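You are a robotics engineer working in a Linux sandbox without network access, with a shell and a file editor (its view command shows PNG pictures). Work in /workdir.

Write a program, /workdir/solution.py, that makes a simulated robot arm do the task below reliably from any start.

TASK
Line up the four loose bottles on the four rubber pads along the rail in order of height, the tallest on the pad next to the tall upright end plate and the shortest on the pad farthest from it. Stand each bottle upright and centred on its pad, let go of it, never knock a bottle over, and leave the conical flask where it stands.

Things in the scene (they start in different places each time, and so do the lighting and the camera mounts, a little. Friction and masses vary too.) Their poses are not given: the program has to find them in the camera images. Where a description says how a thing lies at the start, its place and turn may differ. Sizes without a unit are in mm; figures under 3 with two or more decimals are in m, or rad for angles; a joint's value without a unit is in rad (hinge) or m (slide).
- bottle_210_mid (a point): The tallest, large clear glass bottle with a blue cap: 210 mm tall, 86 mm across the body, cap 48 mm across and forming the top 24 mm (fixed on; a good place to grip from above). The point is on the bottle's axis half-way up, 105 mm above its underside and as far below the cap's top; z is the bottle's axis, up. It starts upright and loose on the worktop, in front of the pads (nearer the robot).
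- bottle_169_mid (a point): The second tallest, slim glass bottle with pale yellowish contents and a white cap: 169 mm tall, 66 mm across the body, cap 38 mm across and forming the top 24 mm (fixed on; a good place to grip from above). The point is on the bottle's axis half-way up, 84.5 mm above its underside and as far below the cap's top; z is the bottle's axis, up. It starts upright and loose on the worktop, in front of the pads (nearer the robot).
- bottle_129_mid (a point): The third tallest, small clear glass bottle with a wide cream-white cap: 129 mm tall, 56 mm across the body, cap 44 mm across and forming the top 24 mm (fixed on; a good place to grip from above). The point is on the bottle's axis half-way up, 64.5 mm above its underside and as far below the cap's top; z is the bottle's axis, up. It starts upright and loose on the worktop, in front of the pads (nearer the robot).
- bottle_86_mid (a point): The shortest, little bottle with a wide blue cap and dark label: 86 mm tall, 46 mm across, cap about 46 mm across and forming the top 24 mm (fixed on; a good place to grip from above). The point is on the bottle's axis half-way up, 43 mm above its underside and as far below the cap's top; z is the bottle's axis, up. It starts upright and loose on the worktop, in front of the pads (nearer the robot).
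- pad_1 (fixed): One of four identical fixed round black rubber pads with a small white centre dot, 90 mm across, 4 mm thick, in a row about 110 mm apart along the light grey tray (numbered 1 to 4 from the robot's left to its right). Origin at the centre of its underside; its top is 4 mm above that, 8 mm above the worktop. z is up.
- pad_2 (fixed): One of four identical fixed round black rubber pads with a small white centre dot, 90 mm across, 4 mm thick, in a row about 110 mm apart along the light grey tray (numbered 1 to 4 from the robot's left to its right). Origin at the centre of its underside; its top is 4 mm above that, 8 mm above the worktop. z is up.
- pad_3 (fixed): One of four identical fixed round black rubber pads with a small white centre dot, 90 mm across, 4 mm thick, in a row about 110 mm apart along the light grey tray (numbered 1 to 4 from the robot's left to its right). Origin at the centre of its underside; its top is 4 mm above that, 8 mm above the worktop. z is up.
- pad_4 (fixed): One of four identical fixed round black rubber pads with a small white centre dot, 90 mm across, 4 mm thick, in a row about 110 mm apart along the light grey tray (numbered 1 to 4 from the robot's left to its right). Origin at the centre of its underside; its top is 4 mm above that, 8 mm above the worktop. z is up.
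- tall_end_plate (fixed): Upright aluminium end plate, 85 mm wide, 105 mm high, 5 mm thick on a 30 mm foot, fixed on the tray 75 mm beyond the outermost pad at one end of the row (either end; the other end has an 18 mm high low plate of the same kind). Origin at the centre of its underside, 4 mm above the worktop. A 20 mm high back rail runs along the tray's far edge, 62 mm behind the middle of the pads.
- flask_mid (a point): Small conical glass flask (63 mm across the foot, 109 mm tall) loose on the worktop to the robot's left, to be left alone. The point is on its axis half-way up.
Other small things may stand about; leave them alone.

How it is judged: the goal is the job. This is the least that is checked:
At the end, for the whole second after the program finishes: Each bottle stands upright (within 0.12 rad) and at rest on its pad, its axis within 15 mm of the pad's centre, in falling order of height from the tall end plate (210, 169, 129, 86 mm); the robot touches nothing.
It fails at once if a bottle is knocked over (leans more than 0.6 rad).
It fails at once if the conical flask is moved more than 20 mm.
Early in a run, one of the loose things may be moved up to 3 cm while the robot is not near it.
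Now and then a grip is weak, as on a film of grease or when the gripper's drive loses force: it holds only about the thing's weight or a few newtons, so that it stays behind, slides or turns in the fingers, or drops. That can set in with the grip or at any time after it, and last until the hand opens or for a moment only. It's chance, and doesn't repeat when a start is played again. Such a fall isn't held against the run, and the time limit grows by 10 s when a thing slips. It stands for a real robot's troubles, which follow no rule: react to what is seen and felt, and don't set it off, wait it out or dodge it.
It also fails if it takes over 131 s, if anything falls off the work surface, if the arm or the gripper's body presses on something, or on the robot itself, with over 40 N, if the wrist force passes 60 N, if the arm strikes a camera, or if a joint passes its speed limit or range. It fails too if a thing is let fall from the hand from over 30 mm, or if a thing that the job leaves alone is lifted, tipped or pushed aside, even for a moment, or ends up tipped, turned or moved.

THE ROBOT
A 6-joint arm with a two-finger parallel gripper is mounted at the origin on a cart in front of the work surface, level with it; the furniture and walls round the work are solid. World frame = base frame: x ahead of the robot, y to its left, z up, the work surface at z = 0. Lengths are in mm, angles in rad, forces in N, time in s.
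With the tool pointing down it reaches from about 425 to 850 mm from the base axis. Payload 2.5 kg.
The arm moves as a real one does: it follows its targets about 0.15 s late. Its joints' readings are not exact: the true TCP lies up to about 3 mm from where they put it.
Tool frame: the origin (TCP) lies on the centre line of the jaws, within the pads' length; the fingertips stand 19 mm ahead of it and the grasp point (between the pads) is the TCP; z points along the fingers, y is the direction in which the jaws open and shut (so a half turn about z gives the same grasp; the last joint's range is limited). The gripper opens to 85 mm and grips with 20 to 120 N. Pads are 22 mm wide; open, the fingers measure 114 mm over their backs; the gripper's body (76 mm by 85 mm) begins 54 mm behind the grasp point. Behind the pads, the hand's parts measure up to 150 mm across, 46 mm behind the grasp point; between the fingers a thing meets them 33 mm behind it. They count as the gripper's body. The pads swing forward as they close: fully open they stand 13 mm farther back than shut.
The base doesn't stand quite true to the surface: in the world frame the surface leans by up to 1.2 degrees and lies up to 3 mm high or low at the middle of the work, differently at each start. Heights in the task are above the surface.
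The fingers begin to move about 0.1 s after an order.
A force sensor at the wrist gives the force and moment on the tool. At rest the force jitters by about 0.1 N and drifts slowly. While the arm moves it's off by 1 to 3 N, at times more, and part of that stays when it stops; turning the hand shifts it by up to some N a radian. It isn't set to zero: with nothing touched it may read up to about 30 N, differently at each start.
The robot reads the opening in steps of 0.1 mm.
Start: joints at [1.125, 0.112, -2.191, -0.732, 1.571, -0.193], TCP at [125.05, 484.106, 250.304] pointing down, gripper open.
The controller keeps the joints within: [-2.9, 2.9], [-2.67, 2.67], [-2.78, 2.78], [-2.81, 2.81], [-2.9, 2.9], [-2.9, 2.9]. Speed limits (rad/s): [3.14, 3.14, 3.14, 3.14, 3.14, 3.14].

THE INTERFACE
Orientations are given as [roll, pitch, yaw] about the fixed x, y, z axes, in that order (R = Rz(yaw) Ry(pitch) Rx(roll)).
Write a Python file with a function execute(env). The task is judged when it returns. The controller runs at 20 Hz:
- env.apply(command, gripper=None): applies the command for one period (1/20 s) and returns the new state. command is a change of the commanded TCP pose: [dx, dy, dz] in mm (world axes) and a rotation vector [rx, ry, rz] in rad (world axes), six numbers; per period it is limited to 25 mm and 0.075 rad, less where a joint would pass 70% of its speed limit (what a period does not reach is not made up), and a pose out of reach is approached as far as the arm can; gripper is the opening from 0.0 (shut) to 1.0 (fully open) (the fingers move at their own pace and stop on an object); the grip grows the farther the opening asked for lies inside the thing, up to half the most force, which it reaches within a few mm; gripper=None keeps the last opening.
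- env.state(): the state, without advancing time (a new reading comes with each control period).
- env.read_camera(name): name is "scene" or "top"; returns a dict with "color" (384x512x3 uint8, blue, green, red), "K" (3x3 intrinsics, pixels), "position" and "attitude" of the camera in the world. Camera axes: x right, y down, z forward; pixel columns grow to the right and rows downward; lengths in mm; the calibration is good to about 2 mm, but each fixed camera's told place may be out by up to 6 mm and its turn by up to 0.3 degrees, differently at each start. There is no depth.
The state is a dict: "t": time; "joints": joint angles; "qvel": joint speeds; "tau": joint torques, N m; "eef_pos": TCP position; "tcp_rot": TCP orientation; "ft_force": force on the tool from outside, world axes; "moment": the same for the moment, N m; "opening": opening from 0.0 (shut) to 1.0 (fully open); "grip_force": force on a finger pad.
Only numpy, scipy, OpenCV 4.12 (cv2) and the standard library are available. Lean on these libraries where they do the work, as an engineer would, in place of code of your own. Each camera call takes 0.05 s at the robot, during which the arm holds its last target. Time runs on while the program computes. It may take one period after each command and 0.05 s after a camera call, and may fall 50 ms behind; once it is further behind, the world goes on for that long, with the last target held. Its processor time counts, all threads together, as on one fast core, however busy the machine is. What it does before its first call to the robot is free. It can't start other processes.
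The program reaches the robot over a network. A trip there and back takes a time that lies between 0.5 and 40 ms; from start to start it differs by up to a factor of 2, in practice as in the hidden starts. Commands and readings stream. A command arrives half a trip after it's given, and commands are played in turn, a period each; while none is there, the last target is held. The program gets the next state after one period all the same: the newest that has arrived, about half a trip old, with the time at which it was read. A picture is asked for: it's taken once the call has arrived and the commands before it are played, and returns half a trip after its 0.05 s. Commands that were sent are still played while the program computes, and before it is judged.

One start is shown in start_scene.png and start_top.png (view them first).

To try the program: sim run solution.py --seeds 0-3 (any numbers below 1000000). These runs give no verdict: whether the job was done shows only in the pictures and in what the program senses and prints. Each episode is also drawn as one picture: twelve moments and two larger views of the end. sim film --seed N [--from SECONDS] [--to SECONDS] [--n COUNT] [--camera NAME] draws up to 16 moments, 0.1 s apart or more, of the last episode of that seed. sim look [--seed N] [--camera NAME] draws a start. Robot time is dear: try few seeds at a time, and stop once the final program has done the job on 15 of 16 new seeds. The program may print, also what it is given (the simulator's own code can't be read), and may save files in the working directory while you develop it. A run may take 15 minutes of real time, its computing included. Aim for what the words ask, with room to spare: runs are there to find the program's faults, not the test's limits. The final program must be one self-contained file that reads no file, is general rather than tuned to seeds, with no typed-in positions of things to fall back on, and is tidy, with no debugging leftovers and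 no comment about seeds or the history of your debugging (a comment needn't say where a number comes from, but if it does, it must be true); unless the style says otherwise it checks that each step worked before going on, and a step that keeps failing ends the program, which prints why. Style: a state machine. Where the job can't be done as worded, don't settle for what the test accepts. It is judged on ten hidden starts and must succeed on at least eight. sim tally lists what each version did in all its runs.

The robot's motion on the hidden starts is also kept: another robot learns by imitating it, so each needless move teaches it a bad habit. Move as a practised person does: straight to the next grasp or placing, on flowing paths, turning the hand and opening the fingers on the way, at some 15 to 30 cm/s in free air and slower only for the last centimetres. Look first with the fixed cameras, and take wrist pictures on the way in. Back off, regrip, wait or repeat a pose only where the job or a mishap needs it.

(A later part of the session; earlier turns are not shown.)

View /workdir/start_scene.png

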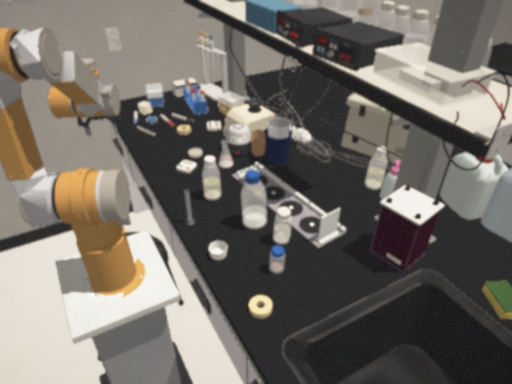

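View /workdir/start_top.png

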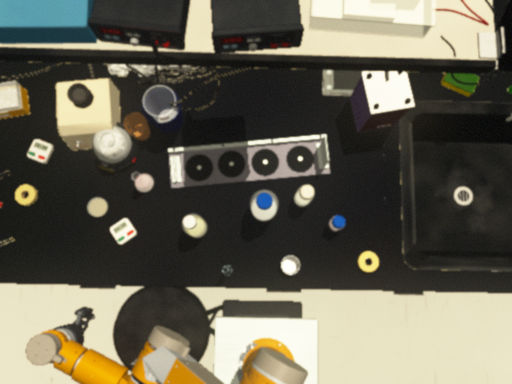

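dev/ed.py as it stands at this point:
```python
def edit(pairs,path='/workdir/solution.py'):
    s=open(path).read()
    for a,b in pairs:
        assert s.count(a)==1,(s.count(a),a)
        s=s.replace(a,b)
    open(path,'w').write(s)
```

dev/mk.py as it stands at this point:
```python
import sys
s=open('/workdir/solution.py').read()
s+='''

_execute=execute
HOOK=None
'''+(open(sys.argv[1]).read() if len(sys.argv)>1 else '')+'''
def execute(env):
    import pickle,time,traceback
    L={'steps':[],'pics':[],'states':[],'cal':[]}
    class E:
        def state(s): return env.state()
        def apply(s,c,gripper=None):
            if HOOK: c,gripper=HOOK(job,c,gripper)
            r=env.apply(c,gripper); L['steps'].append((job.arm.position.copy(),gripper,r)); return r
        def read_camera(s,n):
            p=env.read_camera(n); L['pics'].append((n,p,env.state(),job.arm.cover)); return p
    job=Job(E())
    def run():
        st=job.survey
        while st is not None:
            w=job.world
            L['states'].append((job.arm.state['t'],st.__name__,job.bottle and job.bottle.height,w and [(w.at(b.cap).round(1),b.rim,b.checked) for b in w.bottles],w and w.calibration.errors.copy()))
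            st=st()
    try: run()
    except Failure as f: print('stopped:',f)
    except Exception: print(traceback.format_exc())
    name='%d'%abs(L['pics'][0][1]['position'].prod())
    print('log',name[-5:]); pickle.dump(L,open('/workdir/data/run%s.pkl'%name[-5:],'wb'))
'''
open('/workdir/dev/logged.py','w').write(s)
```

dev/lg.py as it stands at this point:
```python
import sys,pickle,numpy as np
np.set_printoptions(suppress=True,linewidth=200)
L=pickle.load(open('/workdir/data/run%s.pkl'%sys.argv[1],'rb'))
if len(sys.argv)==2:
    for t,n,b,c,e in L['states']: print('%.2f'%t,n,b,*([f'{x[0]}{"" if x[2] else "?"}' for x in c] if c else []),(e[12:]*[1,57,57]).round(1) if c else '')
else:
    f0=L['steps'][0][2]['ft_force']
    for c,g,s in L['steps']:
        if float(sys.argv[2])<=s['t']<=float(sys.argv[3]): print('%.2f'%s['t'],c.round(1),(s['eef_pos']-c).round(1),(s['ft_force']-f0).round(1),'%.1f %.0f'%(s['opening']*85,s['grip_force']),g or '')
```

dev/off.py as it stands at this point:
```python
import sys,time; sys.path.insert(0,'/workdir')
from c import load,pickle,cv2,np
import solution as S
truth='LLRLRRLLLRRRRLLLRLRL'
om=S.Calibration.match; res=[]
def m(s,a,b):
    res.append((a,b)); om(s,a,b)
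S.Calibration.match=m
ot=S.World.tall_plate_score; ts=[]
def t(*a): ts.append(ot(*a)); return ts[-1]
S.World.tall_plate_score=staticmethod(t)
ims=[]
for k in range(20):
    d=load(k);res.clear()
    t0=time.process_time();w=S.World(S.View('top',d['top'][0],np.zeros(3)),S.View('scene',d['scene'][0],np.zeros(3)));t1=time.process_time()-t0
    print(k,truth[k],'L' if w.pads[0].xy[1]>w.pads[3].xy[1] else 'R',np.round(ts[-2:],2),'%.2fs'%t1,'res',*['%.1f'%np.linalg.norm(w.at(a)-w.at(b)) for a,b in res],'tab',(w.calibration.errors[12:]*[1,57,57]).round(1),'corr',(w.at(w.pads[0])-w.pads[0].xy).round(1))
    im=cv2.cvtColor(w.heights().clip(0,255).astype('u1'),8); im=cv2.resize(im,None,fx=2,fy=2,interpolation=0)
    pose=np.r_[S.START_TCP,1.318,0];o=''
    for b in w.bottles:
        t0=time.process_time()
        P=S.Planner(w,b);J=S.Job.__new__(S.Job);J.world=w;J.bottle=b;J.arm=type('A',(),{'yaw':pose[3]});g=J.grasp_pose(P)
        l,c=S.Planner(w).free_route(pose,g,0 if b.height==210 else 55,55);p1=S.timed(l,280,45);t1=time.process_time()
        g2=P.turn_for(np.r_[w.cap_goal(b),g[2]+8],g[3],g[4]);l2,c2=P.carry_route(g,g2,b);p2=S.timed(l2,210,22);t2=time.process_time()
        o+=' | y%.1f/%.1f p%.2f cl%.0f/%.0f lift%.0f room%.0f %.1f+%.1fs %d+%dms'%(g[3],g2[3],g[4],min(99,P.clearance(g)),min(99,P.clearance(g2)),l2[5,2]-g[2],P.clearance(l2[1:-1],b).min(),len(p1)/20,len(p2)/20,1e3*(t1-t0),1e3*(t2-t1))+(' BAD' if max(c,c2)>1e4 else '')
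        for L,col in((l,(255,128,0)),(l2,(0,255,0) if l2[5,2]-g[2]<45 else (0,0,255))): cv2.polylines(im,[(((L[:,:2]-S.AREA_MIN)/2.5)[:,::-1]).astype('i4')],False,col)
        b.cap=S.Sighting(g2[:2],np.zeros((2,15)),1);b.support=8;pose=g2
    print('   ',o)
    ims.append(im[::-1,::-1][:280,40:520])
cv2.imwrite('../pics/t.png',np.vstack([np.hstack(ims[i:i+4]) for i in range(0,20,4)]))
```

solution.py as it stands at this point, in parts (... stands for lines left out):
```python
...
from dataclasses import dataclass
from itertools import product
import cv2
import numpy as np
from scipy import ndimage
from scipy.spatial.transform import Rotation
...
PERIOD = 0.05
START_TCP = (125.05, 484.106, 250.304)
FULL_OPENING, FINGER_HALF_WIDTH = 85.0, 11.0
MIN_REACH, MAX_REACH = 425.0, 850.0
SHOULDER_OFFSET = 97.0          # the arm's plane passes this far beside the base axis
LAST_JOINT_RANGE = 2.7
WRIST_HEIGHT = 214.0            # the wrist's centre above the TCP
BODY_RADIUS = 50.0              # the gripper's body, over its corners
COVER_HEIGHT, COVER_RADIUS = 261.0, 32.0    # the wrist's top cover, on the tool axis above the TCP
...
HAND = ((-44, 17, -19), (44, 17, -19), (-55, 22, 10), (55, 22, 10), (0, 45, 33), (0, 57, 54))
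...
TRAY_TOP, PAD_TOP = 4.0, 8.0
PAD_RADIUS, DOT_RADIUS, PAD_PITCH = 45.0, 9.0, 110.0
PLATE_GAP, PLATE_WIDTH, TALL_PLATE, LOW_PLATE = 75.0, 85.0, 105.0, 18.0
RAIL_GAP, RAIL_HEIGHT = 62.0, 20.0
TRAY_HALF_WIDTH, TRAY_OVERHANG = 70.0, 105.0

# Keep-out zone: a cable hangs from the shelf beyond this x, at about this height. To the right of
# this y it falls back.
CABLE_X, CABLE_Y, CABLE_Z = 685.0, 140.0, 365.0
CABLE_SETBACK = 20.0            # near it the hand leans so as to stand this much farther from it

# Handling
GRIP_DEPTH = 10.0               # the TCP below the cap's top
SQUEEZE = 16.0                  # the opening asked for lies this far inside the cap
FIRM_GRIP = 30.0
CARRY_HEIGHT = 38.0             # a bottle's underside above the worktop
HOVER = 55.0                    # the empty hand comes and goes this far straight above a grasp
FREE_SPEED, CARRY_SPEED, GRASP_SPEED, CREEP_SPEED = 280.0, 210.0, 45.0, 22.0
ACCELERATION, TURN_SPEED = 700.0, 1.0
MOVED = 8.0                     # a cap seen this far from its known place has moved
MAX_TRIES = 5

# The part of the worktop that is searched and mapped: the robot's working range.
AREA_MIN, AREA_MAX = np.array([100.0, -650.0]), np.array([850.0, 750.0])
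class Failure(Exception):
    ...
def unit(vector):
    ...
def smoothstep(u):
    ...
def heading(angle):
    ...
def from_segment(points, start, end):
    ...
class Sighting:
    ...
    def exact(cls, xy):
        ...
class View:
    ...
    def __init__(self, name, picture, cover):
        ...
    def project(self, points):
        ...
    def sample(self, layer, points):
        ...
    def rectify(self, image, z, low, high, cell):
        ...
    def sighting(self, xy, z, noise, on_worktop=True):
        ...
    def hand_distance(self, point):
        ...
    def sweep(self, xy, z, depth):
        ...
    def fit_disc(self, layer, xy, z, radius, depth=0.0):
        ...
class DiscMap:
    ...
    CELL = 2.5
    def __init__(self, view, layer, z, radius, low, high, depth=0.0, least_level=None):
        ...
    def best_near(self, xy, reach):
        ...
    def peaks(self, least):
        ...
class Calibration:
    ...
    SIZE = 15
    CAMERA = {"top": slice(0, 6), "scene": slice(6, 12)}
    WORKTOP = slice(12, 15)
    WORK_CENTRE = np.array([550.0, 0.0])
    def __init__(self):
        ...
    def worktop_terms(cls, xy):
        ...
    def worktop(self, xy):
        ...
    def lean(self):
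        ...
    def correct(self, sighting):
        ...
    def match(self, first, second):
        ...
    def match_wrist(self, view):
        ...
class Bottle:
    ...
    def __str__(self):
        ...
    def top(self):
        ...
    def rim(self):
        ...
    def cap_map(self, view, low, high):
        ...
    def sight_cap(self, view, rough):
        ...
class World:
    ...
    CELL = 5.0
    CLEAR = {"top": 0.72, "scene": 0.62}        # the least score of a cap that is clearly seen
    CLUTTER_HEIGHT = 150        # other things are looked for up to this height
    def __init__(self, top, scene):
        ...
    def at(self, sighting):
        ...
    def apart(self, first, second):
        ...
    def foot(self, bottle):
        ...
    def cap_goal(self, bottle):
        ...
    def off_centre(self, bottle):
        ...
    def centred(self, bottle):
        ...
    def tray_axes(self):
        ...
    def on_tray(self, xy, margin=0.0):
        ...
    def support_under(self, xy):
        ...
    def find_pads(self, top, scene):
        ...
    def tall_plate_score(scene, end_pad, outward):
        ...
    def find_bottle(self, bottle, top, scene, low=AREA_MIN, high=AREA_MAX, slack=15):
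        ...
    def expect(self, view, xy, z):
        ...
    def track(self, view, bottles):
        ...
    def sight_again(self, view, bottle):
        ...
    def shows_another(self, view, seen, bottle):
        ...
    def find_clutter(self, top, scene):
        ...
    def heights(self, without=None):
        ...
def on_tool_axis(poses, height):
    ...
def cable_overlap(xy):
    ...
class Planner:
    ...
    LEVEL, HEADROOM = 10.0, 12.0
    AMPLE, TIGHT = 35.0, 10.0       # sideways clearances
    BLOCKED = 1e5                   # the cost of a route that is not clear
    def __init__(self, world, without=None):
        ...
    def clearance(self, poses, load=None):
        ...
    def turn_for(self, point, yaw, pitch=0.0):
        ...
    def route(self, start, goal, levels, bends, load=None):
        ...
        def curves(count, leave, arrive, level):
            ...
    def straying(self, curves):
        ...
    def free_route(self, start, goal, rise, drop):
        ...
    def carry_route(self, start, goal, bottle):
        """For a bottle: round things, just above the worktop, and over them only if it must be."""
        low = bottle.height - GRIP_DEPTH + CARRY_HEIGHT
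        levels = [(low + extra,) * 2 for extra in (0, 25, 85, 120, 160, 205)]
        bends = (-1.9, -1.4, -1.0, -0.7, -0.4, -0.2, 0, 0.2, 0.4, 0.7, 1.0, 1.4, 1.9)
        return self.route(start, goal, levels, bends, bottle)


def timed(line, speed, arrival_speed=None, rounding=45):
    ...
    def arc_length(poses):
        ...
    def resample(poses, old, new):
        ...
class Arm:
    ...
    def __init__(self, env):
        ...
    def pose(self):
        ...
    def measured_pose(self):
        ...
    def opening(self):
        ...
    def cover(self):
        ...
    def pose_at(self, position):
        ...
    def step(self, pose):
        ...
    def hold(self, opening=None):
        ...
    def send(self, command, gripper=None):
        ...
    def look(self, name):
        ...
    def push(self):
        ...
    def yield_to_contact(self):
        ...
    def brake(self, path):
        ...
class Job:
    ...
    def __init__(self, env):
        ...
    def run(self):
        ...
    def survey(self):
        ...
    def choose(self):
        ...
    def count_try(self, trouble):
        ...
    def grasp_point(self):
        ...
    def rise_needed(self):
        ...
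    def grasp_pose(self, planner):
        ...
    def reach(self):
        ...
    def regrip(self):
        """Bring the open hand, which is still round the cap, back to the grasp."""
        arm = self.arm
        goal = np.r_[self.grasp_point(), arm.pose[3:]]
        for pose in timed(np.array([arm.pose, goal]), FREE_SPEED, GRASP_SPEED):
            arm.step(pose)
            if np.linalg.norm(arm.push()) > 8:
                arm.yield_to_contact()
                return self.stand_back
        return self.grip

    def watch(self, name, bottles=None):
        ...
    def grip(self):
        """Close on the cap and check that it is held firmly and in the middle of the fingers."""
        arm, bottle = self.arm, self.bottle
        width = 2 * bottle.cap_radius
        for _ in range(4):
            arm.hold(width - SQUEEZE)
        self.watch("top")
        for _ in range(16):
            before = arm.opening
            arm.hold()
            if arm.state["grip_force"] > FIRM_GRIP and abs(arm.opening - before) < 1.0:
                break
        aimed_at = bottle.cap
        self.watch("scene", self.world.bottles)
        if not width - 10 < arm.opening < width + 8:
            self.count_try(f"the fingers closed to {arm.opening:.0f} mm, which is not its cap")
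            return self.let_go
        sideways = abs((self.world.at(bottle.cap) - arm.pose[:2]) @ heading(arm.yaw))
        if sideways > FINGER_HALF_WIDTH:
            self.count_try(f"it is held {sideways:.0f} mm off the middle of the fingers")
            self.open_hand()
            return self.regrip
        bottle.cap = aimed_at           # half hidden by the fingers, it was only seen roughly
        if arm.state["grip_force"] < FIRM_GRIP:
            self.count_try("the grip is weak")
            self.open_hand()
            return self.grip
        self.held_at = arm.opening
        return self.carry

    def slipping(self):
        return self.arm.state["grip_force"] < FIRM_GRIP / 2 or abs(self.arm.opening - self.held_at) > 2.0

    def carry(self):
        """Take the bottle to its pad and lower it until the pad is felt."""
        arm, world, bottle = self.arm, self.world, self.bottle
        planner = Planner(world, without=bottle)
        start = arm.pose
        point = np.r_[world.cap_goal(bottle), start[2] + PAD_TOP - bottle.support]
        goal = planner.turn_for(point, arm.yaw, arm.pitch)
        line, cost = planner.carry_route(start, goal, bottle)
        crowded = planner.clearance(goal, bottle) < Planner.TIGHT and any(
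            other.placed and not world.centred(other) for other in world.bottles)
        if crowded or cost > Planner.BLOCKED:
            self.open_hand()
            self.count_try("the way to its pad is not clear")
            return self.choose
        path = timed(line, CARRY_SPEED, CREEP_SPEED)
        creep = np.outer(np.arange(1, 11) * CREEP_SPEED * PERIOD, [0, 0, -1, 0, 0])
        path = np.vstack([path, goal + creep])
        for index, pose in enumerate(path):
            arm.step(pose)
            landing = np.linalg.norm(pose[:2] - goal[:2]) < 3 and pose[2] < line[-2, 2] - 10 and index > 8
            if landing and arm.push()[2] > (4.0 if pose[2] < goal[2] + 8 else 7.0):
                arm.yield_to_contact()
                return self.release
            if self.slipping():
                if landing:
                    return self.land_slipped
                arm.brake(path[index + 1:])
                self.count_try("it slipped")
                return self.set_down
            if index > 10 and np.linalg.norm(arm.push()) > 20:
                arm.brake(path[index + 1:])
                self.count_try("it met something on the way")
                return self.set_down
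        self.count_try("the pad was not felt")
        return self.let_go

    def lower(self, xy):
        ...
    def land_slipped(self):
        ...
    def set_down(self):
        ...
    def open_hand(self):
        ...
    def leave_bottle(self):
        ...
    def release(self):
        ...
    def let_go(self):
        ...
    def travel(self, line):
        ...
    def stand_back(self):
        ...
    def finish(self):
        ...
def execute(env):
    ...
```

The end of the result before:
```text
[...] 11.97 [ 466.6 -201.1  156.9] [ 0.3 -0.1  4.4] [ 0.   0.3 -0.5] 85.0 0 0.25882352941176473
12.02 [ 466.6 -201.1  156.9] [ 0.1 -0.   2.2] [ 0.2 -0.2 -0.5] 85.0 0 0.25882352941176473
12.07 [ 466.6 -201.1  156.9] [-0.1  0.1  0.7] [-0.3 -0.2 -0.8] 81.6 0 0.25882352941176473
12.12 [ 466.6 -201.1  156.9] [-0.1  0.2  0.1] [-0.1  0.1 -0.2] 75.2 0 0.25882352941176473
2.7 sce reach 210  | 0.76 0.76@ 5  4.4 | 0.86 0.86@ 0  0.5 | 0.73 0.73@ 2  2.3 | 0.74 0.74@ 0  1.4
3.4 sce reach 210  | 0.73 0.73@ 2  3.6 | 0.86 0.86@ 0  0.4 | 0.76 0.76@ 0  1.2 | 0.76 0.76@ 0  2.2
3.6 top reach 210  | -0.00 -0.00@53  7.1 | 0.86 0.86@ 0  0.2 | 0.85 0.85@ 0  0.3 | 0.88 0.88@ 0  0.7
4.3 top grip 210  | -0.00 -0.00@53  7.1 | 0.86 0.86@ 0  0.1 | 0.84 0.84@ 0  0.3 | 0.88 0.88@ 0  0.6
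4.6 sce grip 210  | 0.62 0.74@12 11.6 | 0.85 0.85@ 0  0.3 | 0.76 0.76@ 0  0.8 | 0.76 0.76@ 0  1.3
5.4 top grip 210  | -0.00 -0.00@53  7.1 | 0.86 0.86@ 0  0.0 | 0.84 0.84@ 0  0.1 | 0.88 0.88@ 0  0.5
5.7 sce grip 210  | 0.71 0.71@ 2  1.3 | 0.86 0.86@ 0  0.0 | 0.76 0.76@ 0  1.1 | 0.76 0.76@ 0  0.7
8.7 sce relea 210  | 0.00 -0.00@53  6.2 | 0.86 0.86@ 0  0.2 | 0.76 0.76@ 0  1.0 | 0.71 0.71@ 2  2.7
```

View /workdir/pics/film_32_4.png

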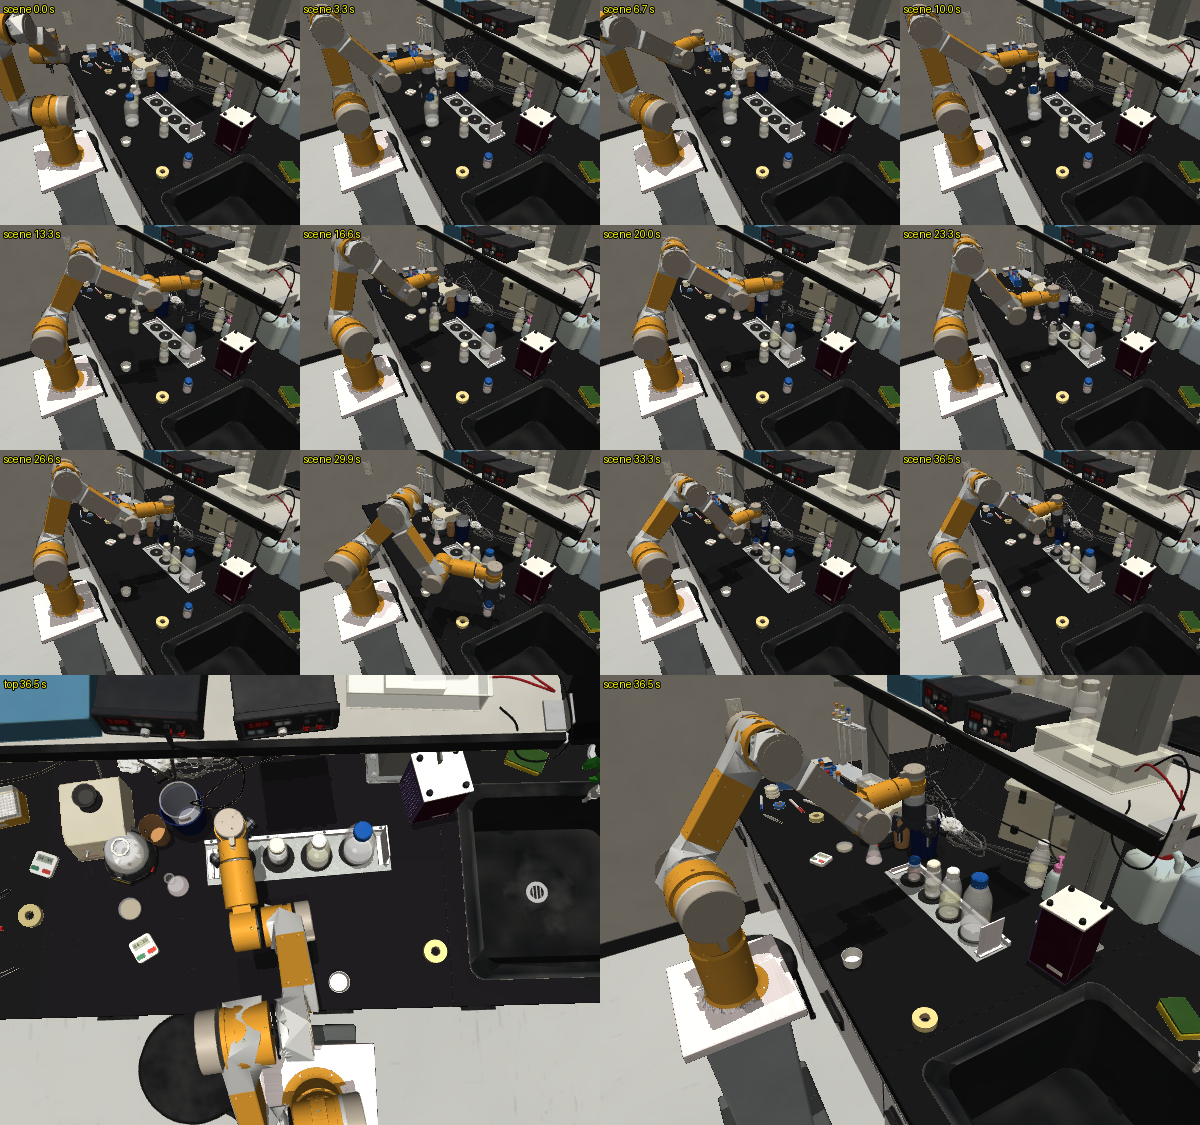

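```bash
cd /workdir/dev; cat > e5.py <<'E'
from ed import edit
s=open('/workdir/solution.py').read()
def between(a,b): i=s.index(a); return s[i:s.index(b,i)]
edit([
('''        """Bring the open hand, which is still round the cap, back to the grasp."""
        arm = self.arm
''','''        """Let go, see where the cap is now, and move the open hand straight to the grasp again."""
        arm = self.arm
        self.open_hand()
        for _ in range(4):              # the bottle settles while the fingers finish opening
            arm.hold()
        self.watch("scene", [self.bottle])
        if np.linalg.norm(self.grasp_point()[:2] - arm.pose[:2]) > 32:
            return self.reach
'''),
(between("        if not width - 10 < arm.opening","        self.held_at = arm.opening\n        return self.carry"),'''        sideways = abs((self.world.at(bottle.cap) - arm.pose[:2]) @ heading(arm.yaw))
        if sideways > FINGER_HALF_WIDTH:
            self.count_try(f"it is {sideways:.0f} mm off the middle of the fingers")
            return self.regrip
        bottle.cap = aimed_at           # half hidden by the fingers, it was only seen roughly
        if not width - 10 < arm.opening < width + 8:
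            self.count_try(f"the fingers closed to {arm.opening:.0f} mm, which is not its cap")
            return self.let_go
        if arm.state["grip_force"] < FIRM_GRIP:
            self.count_try("the grip is weak")
            return self.regrip
'''),
("""            return self.let_go
        self.open_hand()
        return self.regrip
""","""            return self.let_go
        return self.regrip
"""),
])
E
python3 e5.py; cat > hook.py <<'E'
_done={};_cnt=[0]
def HOOK(job,c,g):
    b=job.bottle
    if b is None or job.held_at is None: return c,g
    if _cnt[0]>0:
        _cnt[0]-=1
        if _cnt[0]==0 and g is None: return c,(2*b.cap_radius-SQUEEZE)/85
    elif b.height not in _done and job.arm.state['grip_force']>30:
        p=job.arm.position[:2]
        if np.linalg.norm(p-job.world.at(b.pad))<{210:90,169:130,129:50,86:110}[b.height] and np.linalg.norm(c[:2])>3:
            _done[b.height]=1;_cnt[0]=3;print('DROP',b.height,p.round(),'speed %.0f'%(np.linalg.norm(c[:2])*20));return c,(job.held_at+4)/85
    return c,g
E
cd ..; python3 dev/mk.py dev/hook.py; sim run dev/logged.py --seeds 7-8
```

```text
seed 7: ran (10.3 s, 0.29 s of it while the program computed)
  peaks (forces smoothed over 0.04 s; joint_speed as a share of its limit): {'wrist_N': 6.97, 'joint_speed': 0.23}
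  printed:
    DROP 210 [560. 105.] speed 206
    the 210 mm bottle: it slipped (t = 5.4 s)
    stopped: the 210 mm bottle is not to be seen standing; it may have fallen over
    log 14798
seed 8: ran (12.67 s, 0.29 s of it while the program computed)
  peaks (forces smoothed over 0.04 s; joint_speed as a share of its limit): {'wrist_N': 15.38, 'joint_speed': 0.24}
  printed:
    the 210 mm bottle has moved 17 mm
    the 210 mm bottle: it slipped (t = 4.7 s)
    DROP 210 [536. 113.] speed 208
    the 210 mm bottle: it slipped (t = 7.9 s)
    stopped: the 210 mm bottle is not to be seen standing; it may have fallen over
    log 06612
seed 7 drawn, picture: /workdir/pics/film_34_7.png
seed 8 drawn, picture: /workdir/pics/film_34_8.png
2 run
```

```bash
cd /workdir; sim film --seed 7 --from 5.0 --to 6.5 --n 16 --camera scene; cd dev; python3 lg.py 14798 4.9 6.3; python3 lg.py 06612 4.0 5.6;python3 lg.py 06612 7.4 8.6
```

View /workdir/pics/film_34_8.png

```text
picture: /workdir/pics/part_7_7.png
4.92 [523.4  68.5 238.1] [-24.3 -22.6  -2.4] [-1.3 -1.3 -4.4] 46.2 58 
4.97 [530.7  75.9 238.3] [-24.6 -22.8  -2.7] [-0.1  0.  -3.8] 46.2 58 
5.02 [537.9  83.2 238.4] [-24.8 -22.9  -2.9] [-0.3  0.5 -4.1] 46.2 58 
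5.07 [545.1  90.6 238.5] [-24.9 -23.   -3. ] [-0.8  0.7 -4.9] 46.2 58 
5.12 [552.4  98.  238.7] [-24.9 -23.   -3.2] [-0.2  0.5 -4.3] 46.2 58 
5.17 [559.6 105.3 238.8] [-24.9 -23.   -3.3] [ 0.2 -1.4 -5.9] 46.2 58 0.5911337649814024
5.22 [566.8 112.7 238.9] [-25.  -23.   -3.5] [ 0.2 -1.1 -4.2] 46.2 58 
5.27 [574.1 120.  239.1] [-25.  -23.1  -3.7] [ 0.7 -0.1 -3.3] 49.4 4 
5.32 [579.5 125.6 239.2] [-22.6 -21.2  -2.9] [-1.1 -1.2 -0.4] 50.2 0 0.3764705882352941
5.37 [583.1 129.2 239.3] [-18.3 -17.6  -1.8] [ 0.7 -0.8  0.8] 50.2 0 
5.42 [584.9 131.  239.3] [-13.6 -12.7  -1.8] [0.8 0.4 0.1] 46.8 0 
5.47 [584.9 131.  237.3] [-8.7 -7.3 -0.2] [ 1.2  0.9 -0.1] 39.5 0 
5.52 [584.9 131.  235.3] [-5.1 -3.5  1.6] [0.3 1.3 0.9] 32.8 0 
5.57 [584.9 131.  235.3] [-3.  -1.4  1.2] [0.5 0.8 0.1] 32.1 0 1.0
5.62 [584.9 131.  235.3] [-2.4 -0.6 -0.2] [-0. -0.  0.] 32.1 0 1.0
5.67 [584.9 131.  235.3] [-2.4 -0.4 -1.8] [ 0.  -0.4 -0.9] 35.6 0 1.0
5.72 [584.9 131.  235.3] [-2.1 -0.4 -2. ] [-0.2 -0.4 -0.5] 42.7 0 1.0
5.77 [584.9 131.  235.3] [-1.3 -0.4 -1.2] [-0.5 -0.3  0.4] 50.1 0 1.0
5.82 [584.9 131.  235.3] [-0.8 -0.3 -0.6] [-0.5 -0.3  0.5] 57.4 0 1.0
5.87 [584.9 131.  235.3] [-0.5 -0.3 -0.3] [-0.1 -0.1  0.2] 64.6 0 1.0
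5.92 [584.9 131.  236.6] [-0.5 -0.3 -1.6] [-0.2 -0.1 -0.1] 71.6 0 
5.97 [584.9 131.  239.6] [-0.4 -0.2 -4.5] [-0.3 -0.1 -0.1] 78.3 0 
6.02 [584.9 131.  244.2] [-0.1 -0.2 -8.8] [-0.  -0.2  0.2] 84.2 0 
6.07 [584.8 131.1 250.6] [ -0.1  -0.3 -14.4] [-0.1 -0.1 -0.9] 85.0 0 
6.12 [583.9 131.8 257.3] [  0.3  -1.  -18.9] [-0.1 -0.7 -1.5] 85.0 0 
6.17 [582.  133.3 262.3] [  2.2  -2.4 -19.3] [ 0.1  0.1 -0.9] 85.0 0 
6.22 [579.2 135.5 266. ] [  5.1  -4.3 -16.5] [-0.2  0.  -0.3] 85.0 0 
6.27 [575.5 138.5 268.5] [  8.5  -6.4 -12.3] [0.1 0.1 1.3] 85.0 0 
4.03 [441.1 -27.4 199.8] [-0.2 -0.2  0.2] [-0.1  0.2  0. ] 76.2 0 0.3764705882352941
4.16 [441.1 -27.4 199.8] [ 0.2 -0.2  0.3] [ 0.  -0.   0.1] 58.7 0 
4.21 [441.1 -27.4 199.8] [ 0.2 -0.1  0.3] [-0.1 -0.   0. ] 51.4 0 
4.26 [441.1 -27.4 199.8] [ 1.  -0.3  1.3] [ 1.6 -0.9 -3.1] 45.9 59 
4.31 [441.1 -27.4 199.8] [ 0.8 -0.4  1.1] [ 0.1 -0.4  1.5] 45.9 60 
4.43 [441.1 -27.4 201.2] [ 2.4 -0.7  1.6] [-0.3 -0.8 11.8] 45.9 43 
4.48 [441.1 -27.4 204.2] [ 2.5 -0.7 -1.4] [-1.3  0.1 16. ] 46.1 37 
4.53 [441.1 -27.4 209. ] [ 1.4 -0.3 -7.3] [-0.7  0.7  7.8] 47.6 13 
4.58 [441.1 -27.4 213.9] [  0.3   0.2 -12.3] [1.2 0.4 5. ] 47.8 10 
4.63 [441.2 -27.2 217.3] [ -0.7   0.1 -14.2] [ 0.7 -0.2  0.9] 47.7 3 
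4.68 [441.4 -27.1 219.2] [ -1.5   0.2 -13.1] [-0.1  0.7  0.5] 46.5 5 
4.73 [441.2 -27.4 217.2] [-1.1  0.5 -6.9] [ 0.4 -0.1 -1.1] 46.2 8 
4.78 [441.2 -27.4 215.2] [-0.7  0.6 -1.3] [ 0.1  0.4 -0.7] 46.0 11 
4.83 [441.2 -27.4 213.2] [-0.1  0.4  3. ] [0.4 0.3 0.9] 45.9 11 
4.88 [441.2 -27.4 211.2] [-0.   0.3  4.9] [0.5 0.1 1.4] 45.9 11 
4.93 [441.2 -27.4 209.2] [0.1 0.3 6.2] [-0.6  0.3  1.9] 45.9 12 
4.98 [441.2 -27.4 207.2] [0.5 0.1 7. ] [-0.7 -0.2  2.3] 45.9 14 
5.03 [441.2 -27.4 205.2] [0.4 0.3 6.8] [-0.5  0.1  2.3] 45.9 16 
5.08 [441.2 -27.4 203.2] [0.2 0.2 6.6] [-0.7 -0.2  1.9] 46.0 16 
5.13 [441.2 -27.4 201.2] [0.  0.4 6.3] [-0.5  0.1  1.2] 46.2 11 
5.18 [441.2 -27.4 199.2] [0.1 0.3 6.3] [-0.5 -0.2  3. ] 46.4 11 
5.23 [441.2 -27.4 197.2] [0.8 0.1 7.1] [-0.1  0.2  5.5] 46.6 11 
5.28 [441.2 -27.4 197.2] [1.1 0.  5.6] [-0.5  0.8  6.2] 47.2 11 1.0
5.33 [441.2 -27.4 197.2] [1.2 0.  3.7] [-1.3  0.3  7.3] 48.1 11 1.0
5.38 [441.2 -27.4 197.2] [0.7 0.1 1.7] [ 0.1 -0.8  0.2] 51.1 0 1.0
5.43 [441.2 -27.4 197.2] [-0.8  0.5 -0.8] [-0.5 -0.5 -1.1] 58.1 0 1.0
5.48 [441.2 -27.4 197.2] [-0.9  0.6 -1.1] [-0.2 -0.1 -0.1] 65.3 0 1.0
5.53 [441.2 -27.4 197.2] [-0.4  0.4 -0.6] [ 0.  -0.3  0. ] 72.1 0 
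5.58 [441.2 -27.4 197.2] [-0.3  0.4 -0.5] [0.1 0.2 0.1] 78.8 0 
7.41 [513.   78.4 237.2] [-20.5 -28.7  -1.3] [-1.8 -0.6 -6.2] 46.0 59 
7.46 [518.9  87.  237.2] [-20.6 -28.7  -1.4] [-0.9 -0.  -4.4] 46.0 59 
7.51 [524.7  95.6 237.1] [-20.6 -28.8  -1.5] [ 0.4  0.4 -3.5] 46.0 59 
7.56 [530.6 104.2 237.1] [-20.6 -28.8  -1.6] [-0.1  0.2 -4.7] 46.0 59 
7.61 [536.4 112.8 237. ] [-20.6 -28.8  -1.7] [-0.1  1.  -5.4] 46.0 59 0.5895880975340957
7.66 [542.2 121.4 237. ] [-20.6 -28.8  -1.9] [-0.8  1.  -5.8] 46.0 59 
7.71 [548.1 130.  236.9] [-20.7 -28.9  -2. ] [-0.9  1.  -4.6] 48.5 5 
7.76 [552.4 136.4 236.9] [-18.4 -26.7  -0.9] [0.5 1.5 0.8] 50.1 0 0.3764705882352941
7.81 [555.4 140.7 236.9] [-14.7 -22.4   0.1] [1.3 0.8 2. ] 50.1 0 
7.86 [556.8 142.9 236.9] [-10.9 -16.6  -0.1] [0.2 1.2 0.1] 47.7 0 
7.91 [556.8 142.9 234.9] [ -6.7 -10.    1.4] [ 0.7  0.4 -0.4] 40.6 0 
7.96 [556.8 142.9 232.9] [-3.7 -5.2  3.2] [-0.   0.9  0.2] 33.4 0 
8.01 [556.8 142.9 232.9] [-1.8 -2.4  2.8] [0.4 1.  1.3] 32.1 0 1.0
8.06 [556.8 142.9 232.9] [-1.4 -1.3  1.2] [0.3 0.5 0.1] 32.1 0 1.0
8.11 [556.8 142.9 232.9] [-1.6 -0.9 -0.7] [-0.7  0.5 -0.4] 34.4 0 1.0
8.16 [556.8 142.9 232.9] [-1.2 -0.8 -1. ] [-0.1 -0.3 -0.3] 41.5 0 1.0
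8.21 [556.8 142.9 232.9] [-0.7 -0.7 -0.5] [-0.3 -0.6  0.5] 48.9 0 1.0
8.26 [556.8 142.9 232.9] [-0.5 -0.6 -0.4] [ 0.  -0.1 -0.1] 56.2 0 1.0
8.31 [556.8 142.9 232.9] [-0.5 -0.5 -0.3] [ 0.  -0.1  0. ] 63.5 0 1.0
8.36 [556.8 142.9 234.3] [-0.3 -0.4 -1.5] [ 0.   0.1 -0.1] 70.6 0 
8.41 [556.8 142.9 237.4] [-0.2 -0.4 -4.5] [ 0.  -0.1 -0.2] 77.3 0 
8.46 [556.8 142.9 242.2] [-0.  -0.3 -9.1] [ 0.1  0.1 -0.1] 83.6 0 
8.51 [556.7 143.  248.8] [  0.   -0.4 -15.1] [-0.   0.2 -0.6] 85.0 0 
8.56 [555.7 143.9 255.5] [  0.6  -1.3 -19.8] [-0.5  0.2 -1.3] 85.0 0
```

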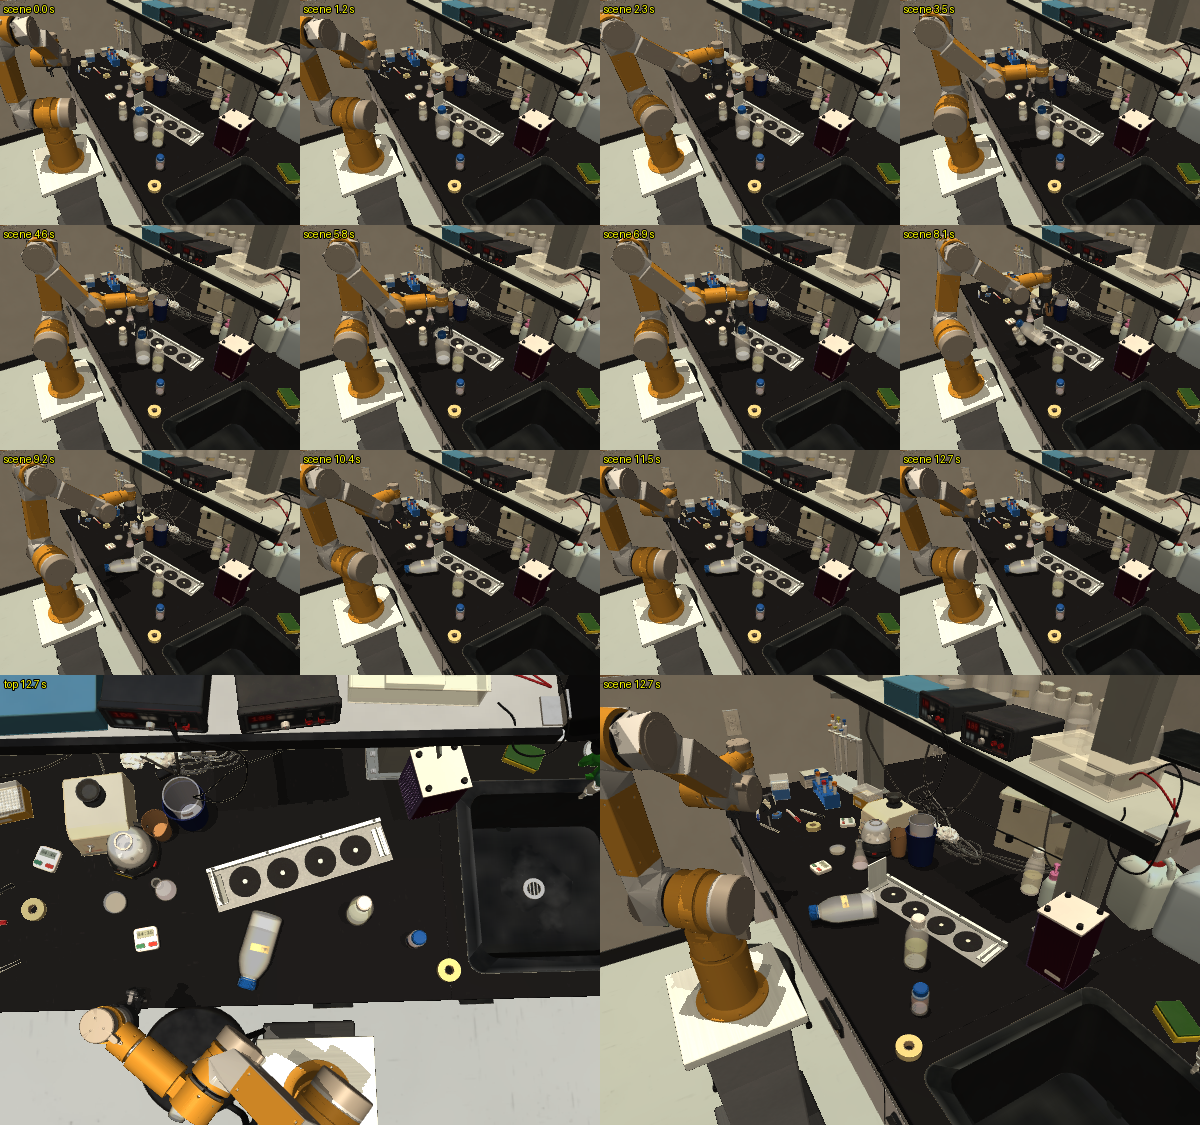

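```bash
cd /workdir; python3 - <<'E'
import cv2,numpy as np
a=cv2.imread('pics/part_7_7.png');print(a.shape)
t=[cv2.resize(a[r*225+55:r*225+150,c*300+100:c*300+190],None,fx=2.6,fy=2.6,interpolation=2) for r in range(4) for c in range(4)]
cv2.imwrite('pics/t.png',(255*(np.vstack([np.hstack(t[:8]),np.hstack(t[8:])])/255.)**.7).astype('u1'))
E
sim tally
```

View /workdir/pics/t.png

```text
(900, 1200, 3)
version 1, dev/cap.py: 2 runs, on seeds 0-1; peak wrist force 0 N, highest fall 0 mm, largest shift of a thing to be left alone 0 mm
version 2, dev/cap.py: 18 runs, on seeds 2-19; peak wrist force 0 N, highest fall 0 mm, largest shift of a thing to be left alone 0 mm
version 3, dev/ex.py: 1 runs, on seeds 0; peak wrist force 24 N, highest fall 0 mm, largest shift of a thing to be left alone 0 mm
version 4, dev/ex2.py: 1 runs, on seeds 0; peak wrist force 21 N, highest fall 0 mm, largest shift of a thing to be left alone 0 mm
version 5, dev/logged.py: 3 runs, on seeds 0-2; peak wrist force 35 N, highest fall 0 mm, largest shift of a thing to be left alone 0 mm
version 6, dev/logged.py: 3 runs, on seeds 1-3; peak wrist force 15 N, highest fall 0 mm, largest shift of a thing to be left alone 0 mm
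version 7, dev/logged.py: 4 runs, on seeds 3-6; peak wrist force 25 N, highest fall 0 mm, largest shift of a thing to be left alone 0 mm
version 8, dev/logged.py: 2 runs, on seeds 7-8; peak wrist force 15 N, highest fall 184 mm, largest shift of a thing to be left alone 46 mm
The program as it stands hasn't run.
```

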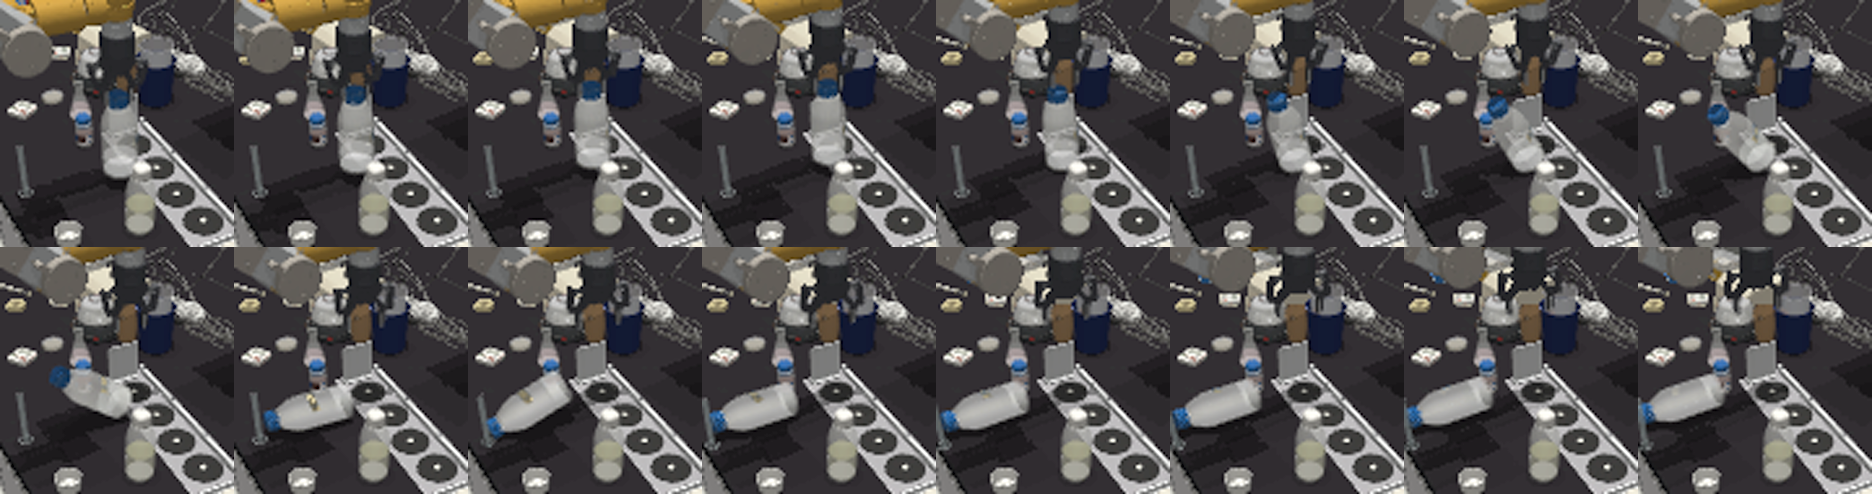

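```bash
cd /workdir/dev; cat > e6.py <<'E'
from ed import edit
edit([
("GRIP_DEPTH = 10.0 ","GRIP_DEPTH = 8.0  "),
("FIRM_GRIP = 30.0","FIRM_GRIP = 35.0"),
("< FIRM_GRIP / 2 or","< FIRM_GRIP or"),
("CARRY_HEIGHT = 38.0             # a bottle's underside above the worktop\n","LIFT_HEIGHT = 32.0              # a bottle's underside above the worktop as it sets out ...\nARRIVAL_HEIGHT = 20.0           # ... and as it comes over its pad\n"),
("""        low = bottle.height - GRIP_DEPTH + CARRY_HEIGHT
        levels = [(low + extra,) * 2 for extra in (0, 25, 85, 120, 160, 205)]
""","""        heights = [(LIFT_HEIGHT + bottle.support, ARRIVAL_HEIGHT)]
        heights += [(height, height) for height in (43, 63, 103, 123, 153, 193, 233)]
        levels = np.array(heights) + bottle.height - GRIP_DEPTH
"""),
("timed(line, CARRY_SPEED, CREEP_SPEED)","timed(line, CARRY_SPEED, CREEP_SPEED, rounding=26)"),
("landing = np.linalg.norm(pose[:2] - goal[:2]) < 3 and pose[2] < line[-2, 2] - 10 and index > 8","landing = np.linalg.norm(pose[:2] - goal[:2]) < 3"),
("280.0, 210.0,","280.0, 200.0,"),
])
E
python3 e6.py; sed -i 's/S.timed(l2,210,22)/S.timed(l2,200,22,26)/; s/l2\[5,2\]-g\[2\]<45/l2[5,2]-g[2]<35/' off.py; python3 off.py | sed 's/ [0-9]*+[0-9]*ms//g' | grep -o -e 'lift[0-9]* room[-0-9]*' -e BAD | paste - - - - ; cd ..; python3 dev/mk.py dev/hook.py; sim run dev/logged.py --seeds 7-8
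```

```text
lift31 room11	lift31 room19	lift31 room20	lift31 room32
lift31 room13	lift31 room27	lift31 room27	lift31 room30
lift31 room12	lift103 room32	lift31 room22	lift31 room26
lift31 room8	lift31 room25	lift31 room34	lift31 room36
lift43 room23	lift43 room11	lift31 room27	lift31 room27
lift31 room14	lift31 room27	lift31 room27	lift31 room25
lift31 room12	lift31 room21	lift31 room28	lift31 room31
lift31 room17	lift31 room22	lift31 room31	lift31 room29
lift31 room12	lift31 room30	lift31 room28	lift31 room28
lift31 room10	lift43 room17	lift31 room27	lift31 room27
lift43 room27	lift31 room27	lift103 room29	lift31 room31
lift31 room12	lift43 room34	lift31 room20	lift31 room31
lift31 room17	lift31 room27	lift31 room24	lift31 room34
lift31 room12	lift31 room17	lift31 room24	lift31 room30
lift31 room15	lift31 room17	lift31 room31	lift31 room29
lift31 room12	lift31 room17	lift31 room31	lift31 room33
lift31 room17	lift31 room27	lift31 room27	lift31 room31
lift31 room16	lift31 room24	lift31 room30	lift31 room30
lift31 room17	lift31 room23	lift103 room26	lift31 room22
lift31 room14	lift31 room26	lift31 room18	lift31 room28
seed 7: ran (10.32 s, 0.31 s of it while the program computed)
  peaks (forces smoothed over 0.04 s; joint_speed as a share of its limit): {'wrist_N': 22.73, 'joint_speed': 0.23}
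  printed:
    DROP 210 [556. 101.] speed 199
    the 210 mm bottle: it slipped (t = 5.4 s)
    stopped: the 210 mm bottle is not to be seen standing; it may have fallen over
    log 14798
seed 8: ran (45.14 s, 0.34 s of it while the program computed)
  peaks (forces smoothed over 0.04 s; joint_speed as a share of its limit): {'wrist_N': 25.87, 'joint_speed': 0.37}
  printed:
    the 210 mm bottle has moved 17 mm
    DROP 210 [541. 120.] speed 197
    the 210 mm bottle: it slipped (t = 5.9 s)
    DROP 169 [549. -26.] speed 197
    the 169 mm bottle: it slipped (t = 17.7 s)
    the 210 mm bottle: it stands 9 mm off its pad's centre (t = 25.1 s)
    DROP 129 [597. -14.] speed 190
    the 129 mm bottle: it slipped (t = 34.4 s)
    the 129 mm bottle: the fingers closed to 28 mm, which is not its cap (t = 40.4 s)
    stopped: the 129 mm bottle is not to be seen standing; it may have fallen over
    log 06612
seed 7 drawn, picture: /workdir/pics/film_36_7.png
seed 8 drawn, picture: /workdir/pics/film_36_8.png
2 run
```

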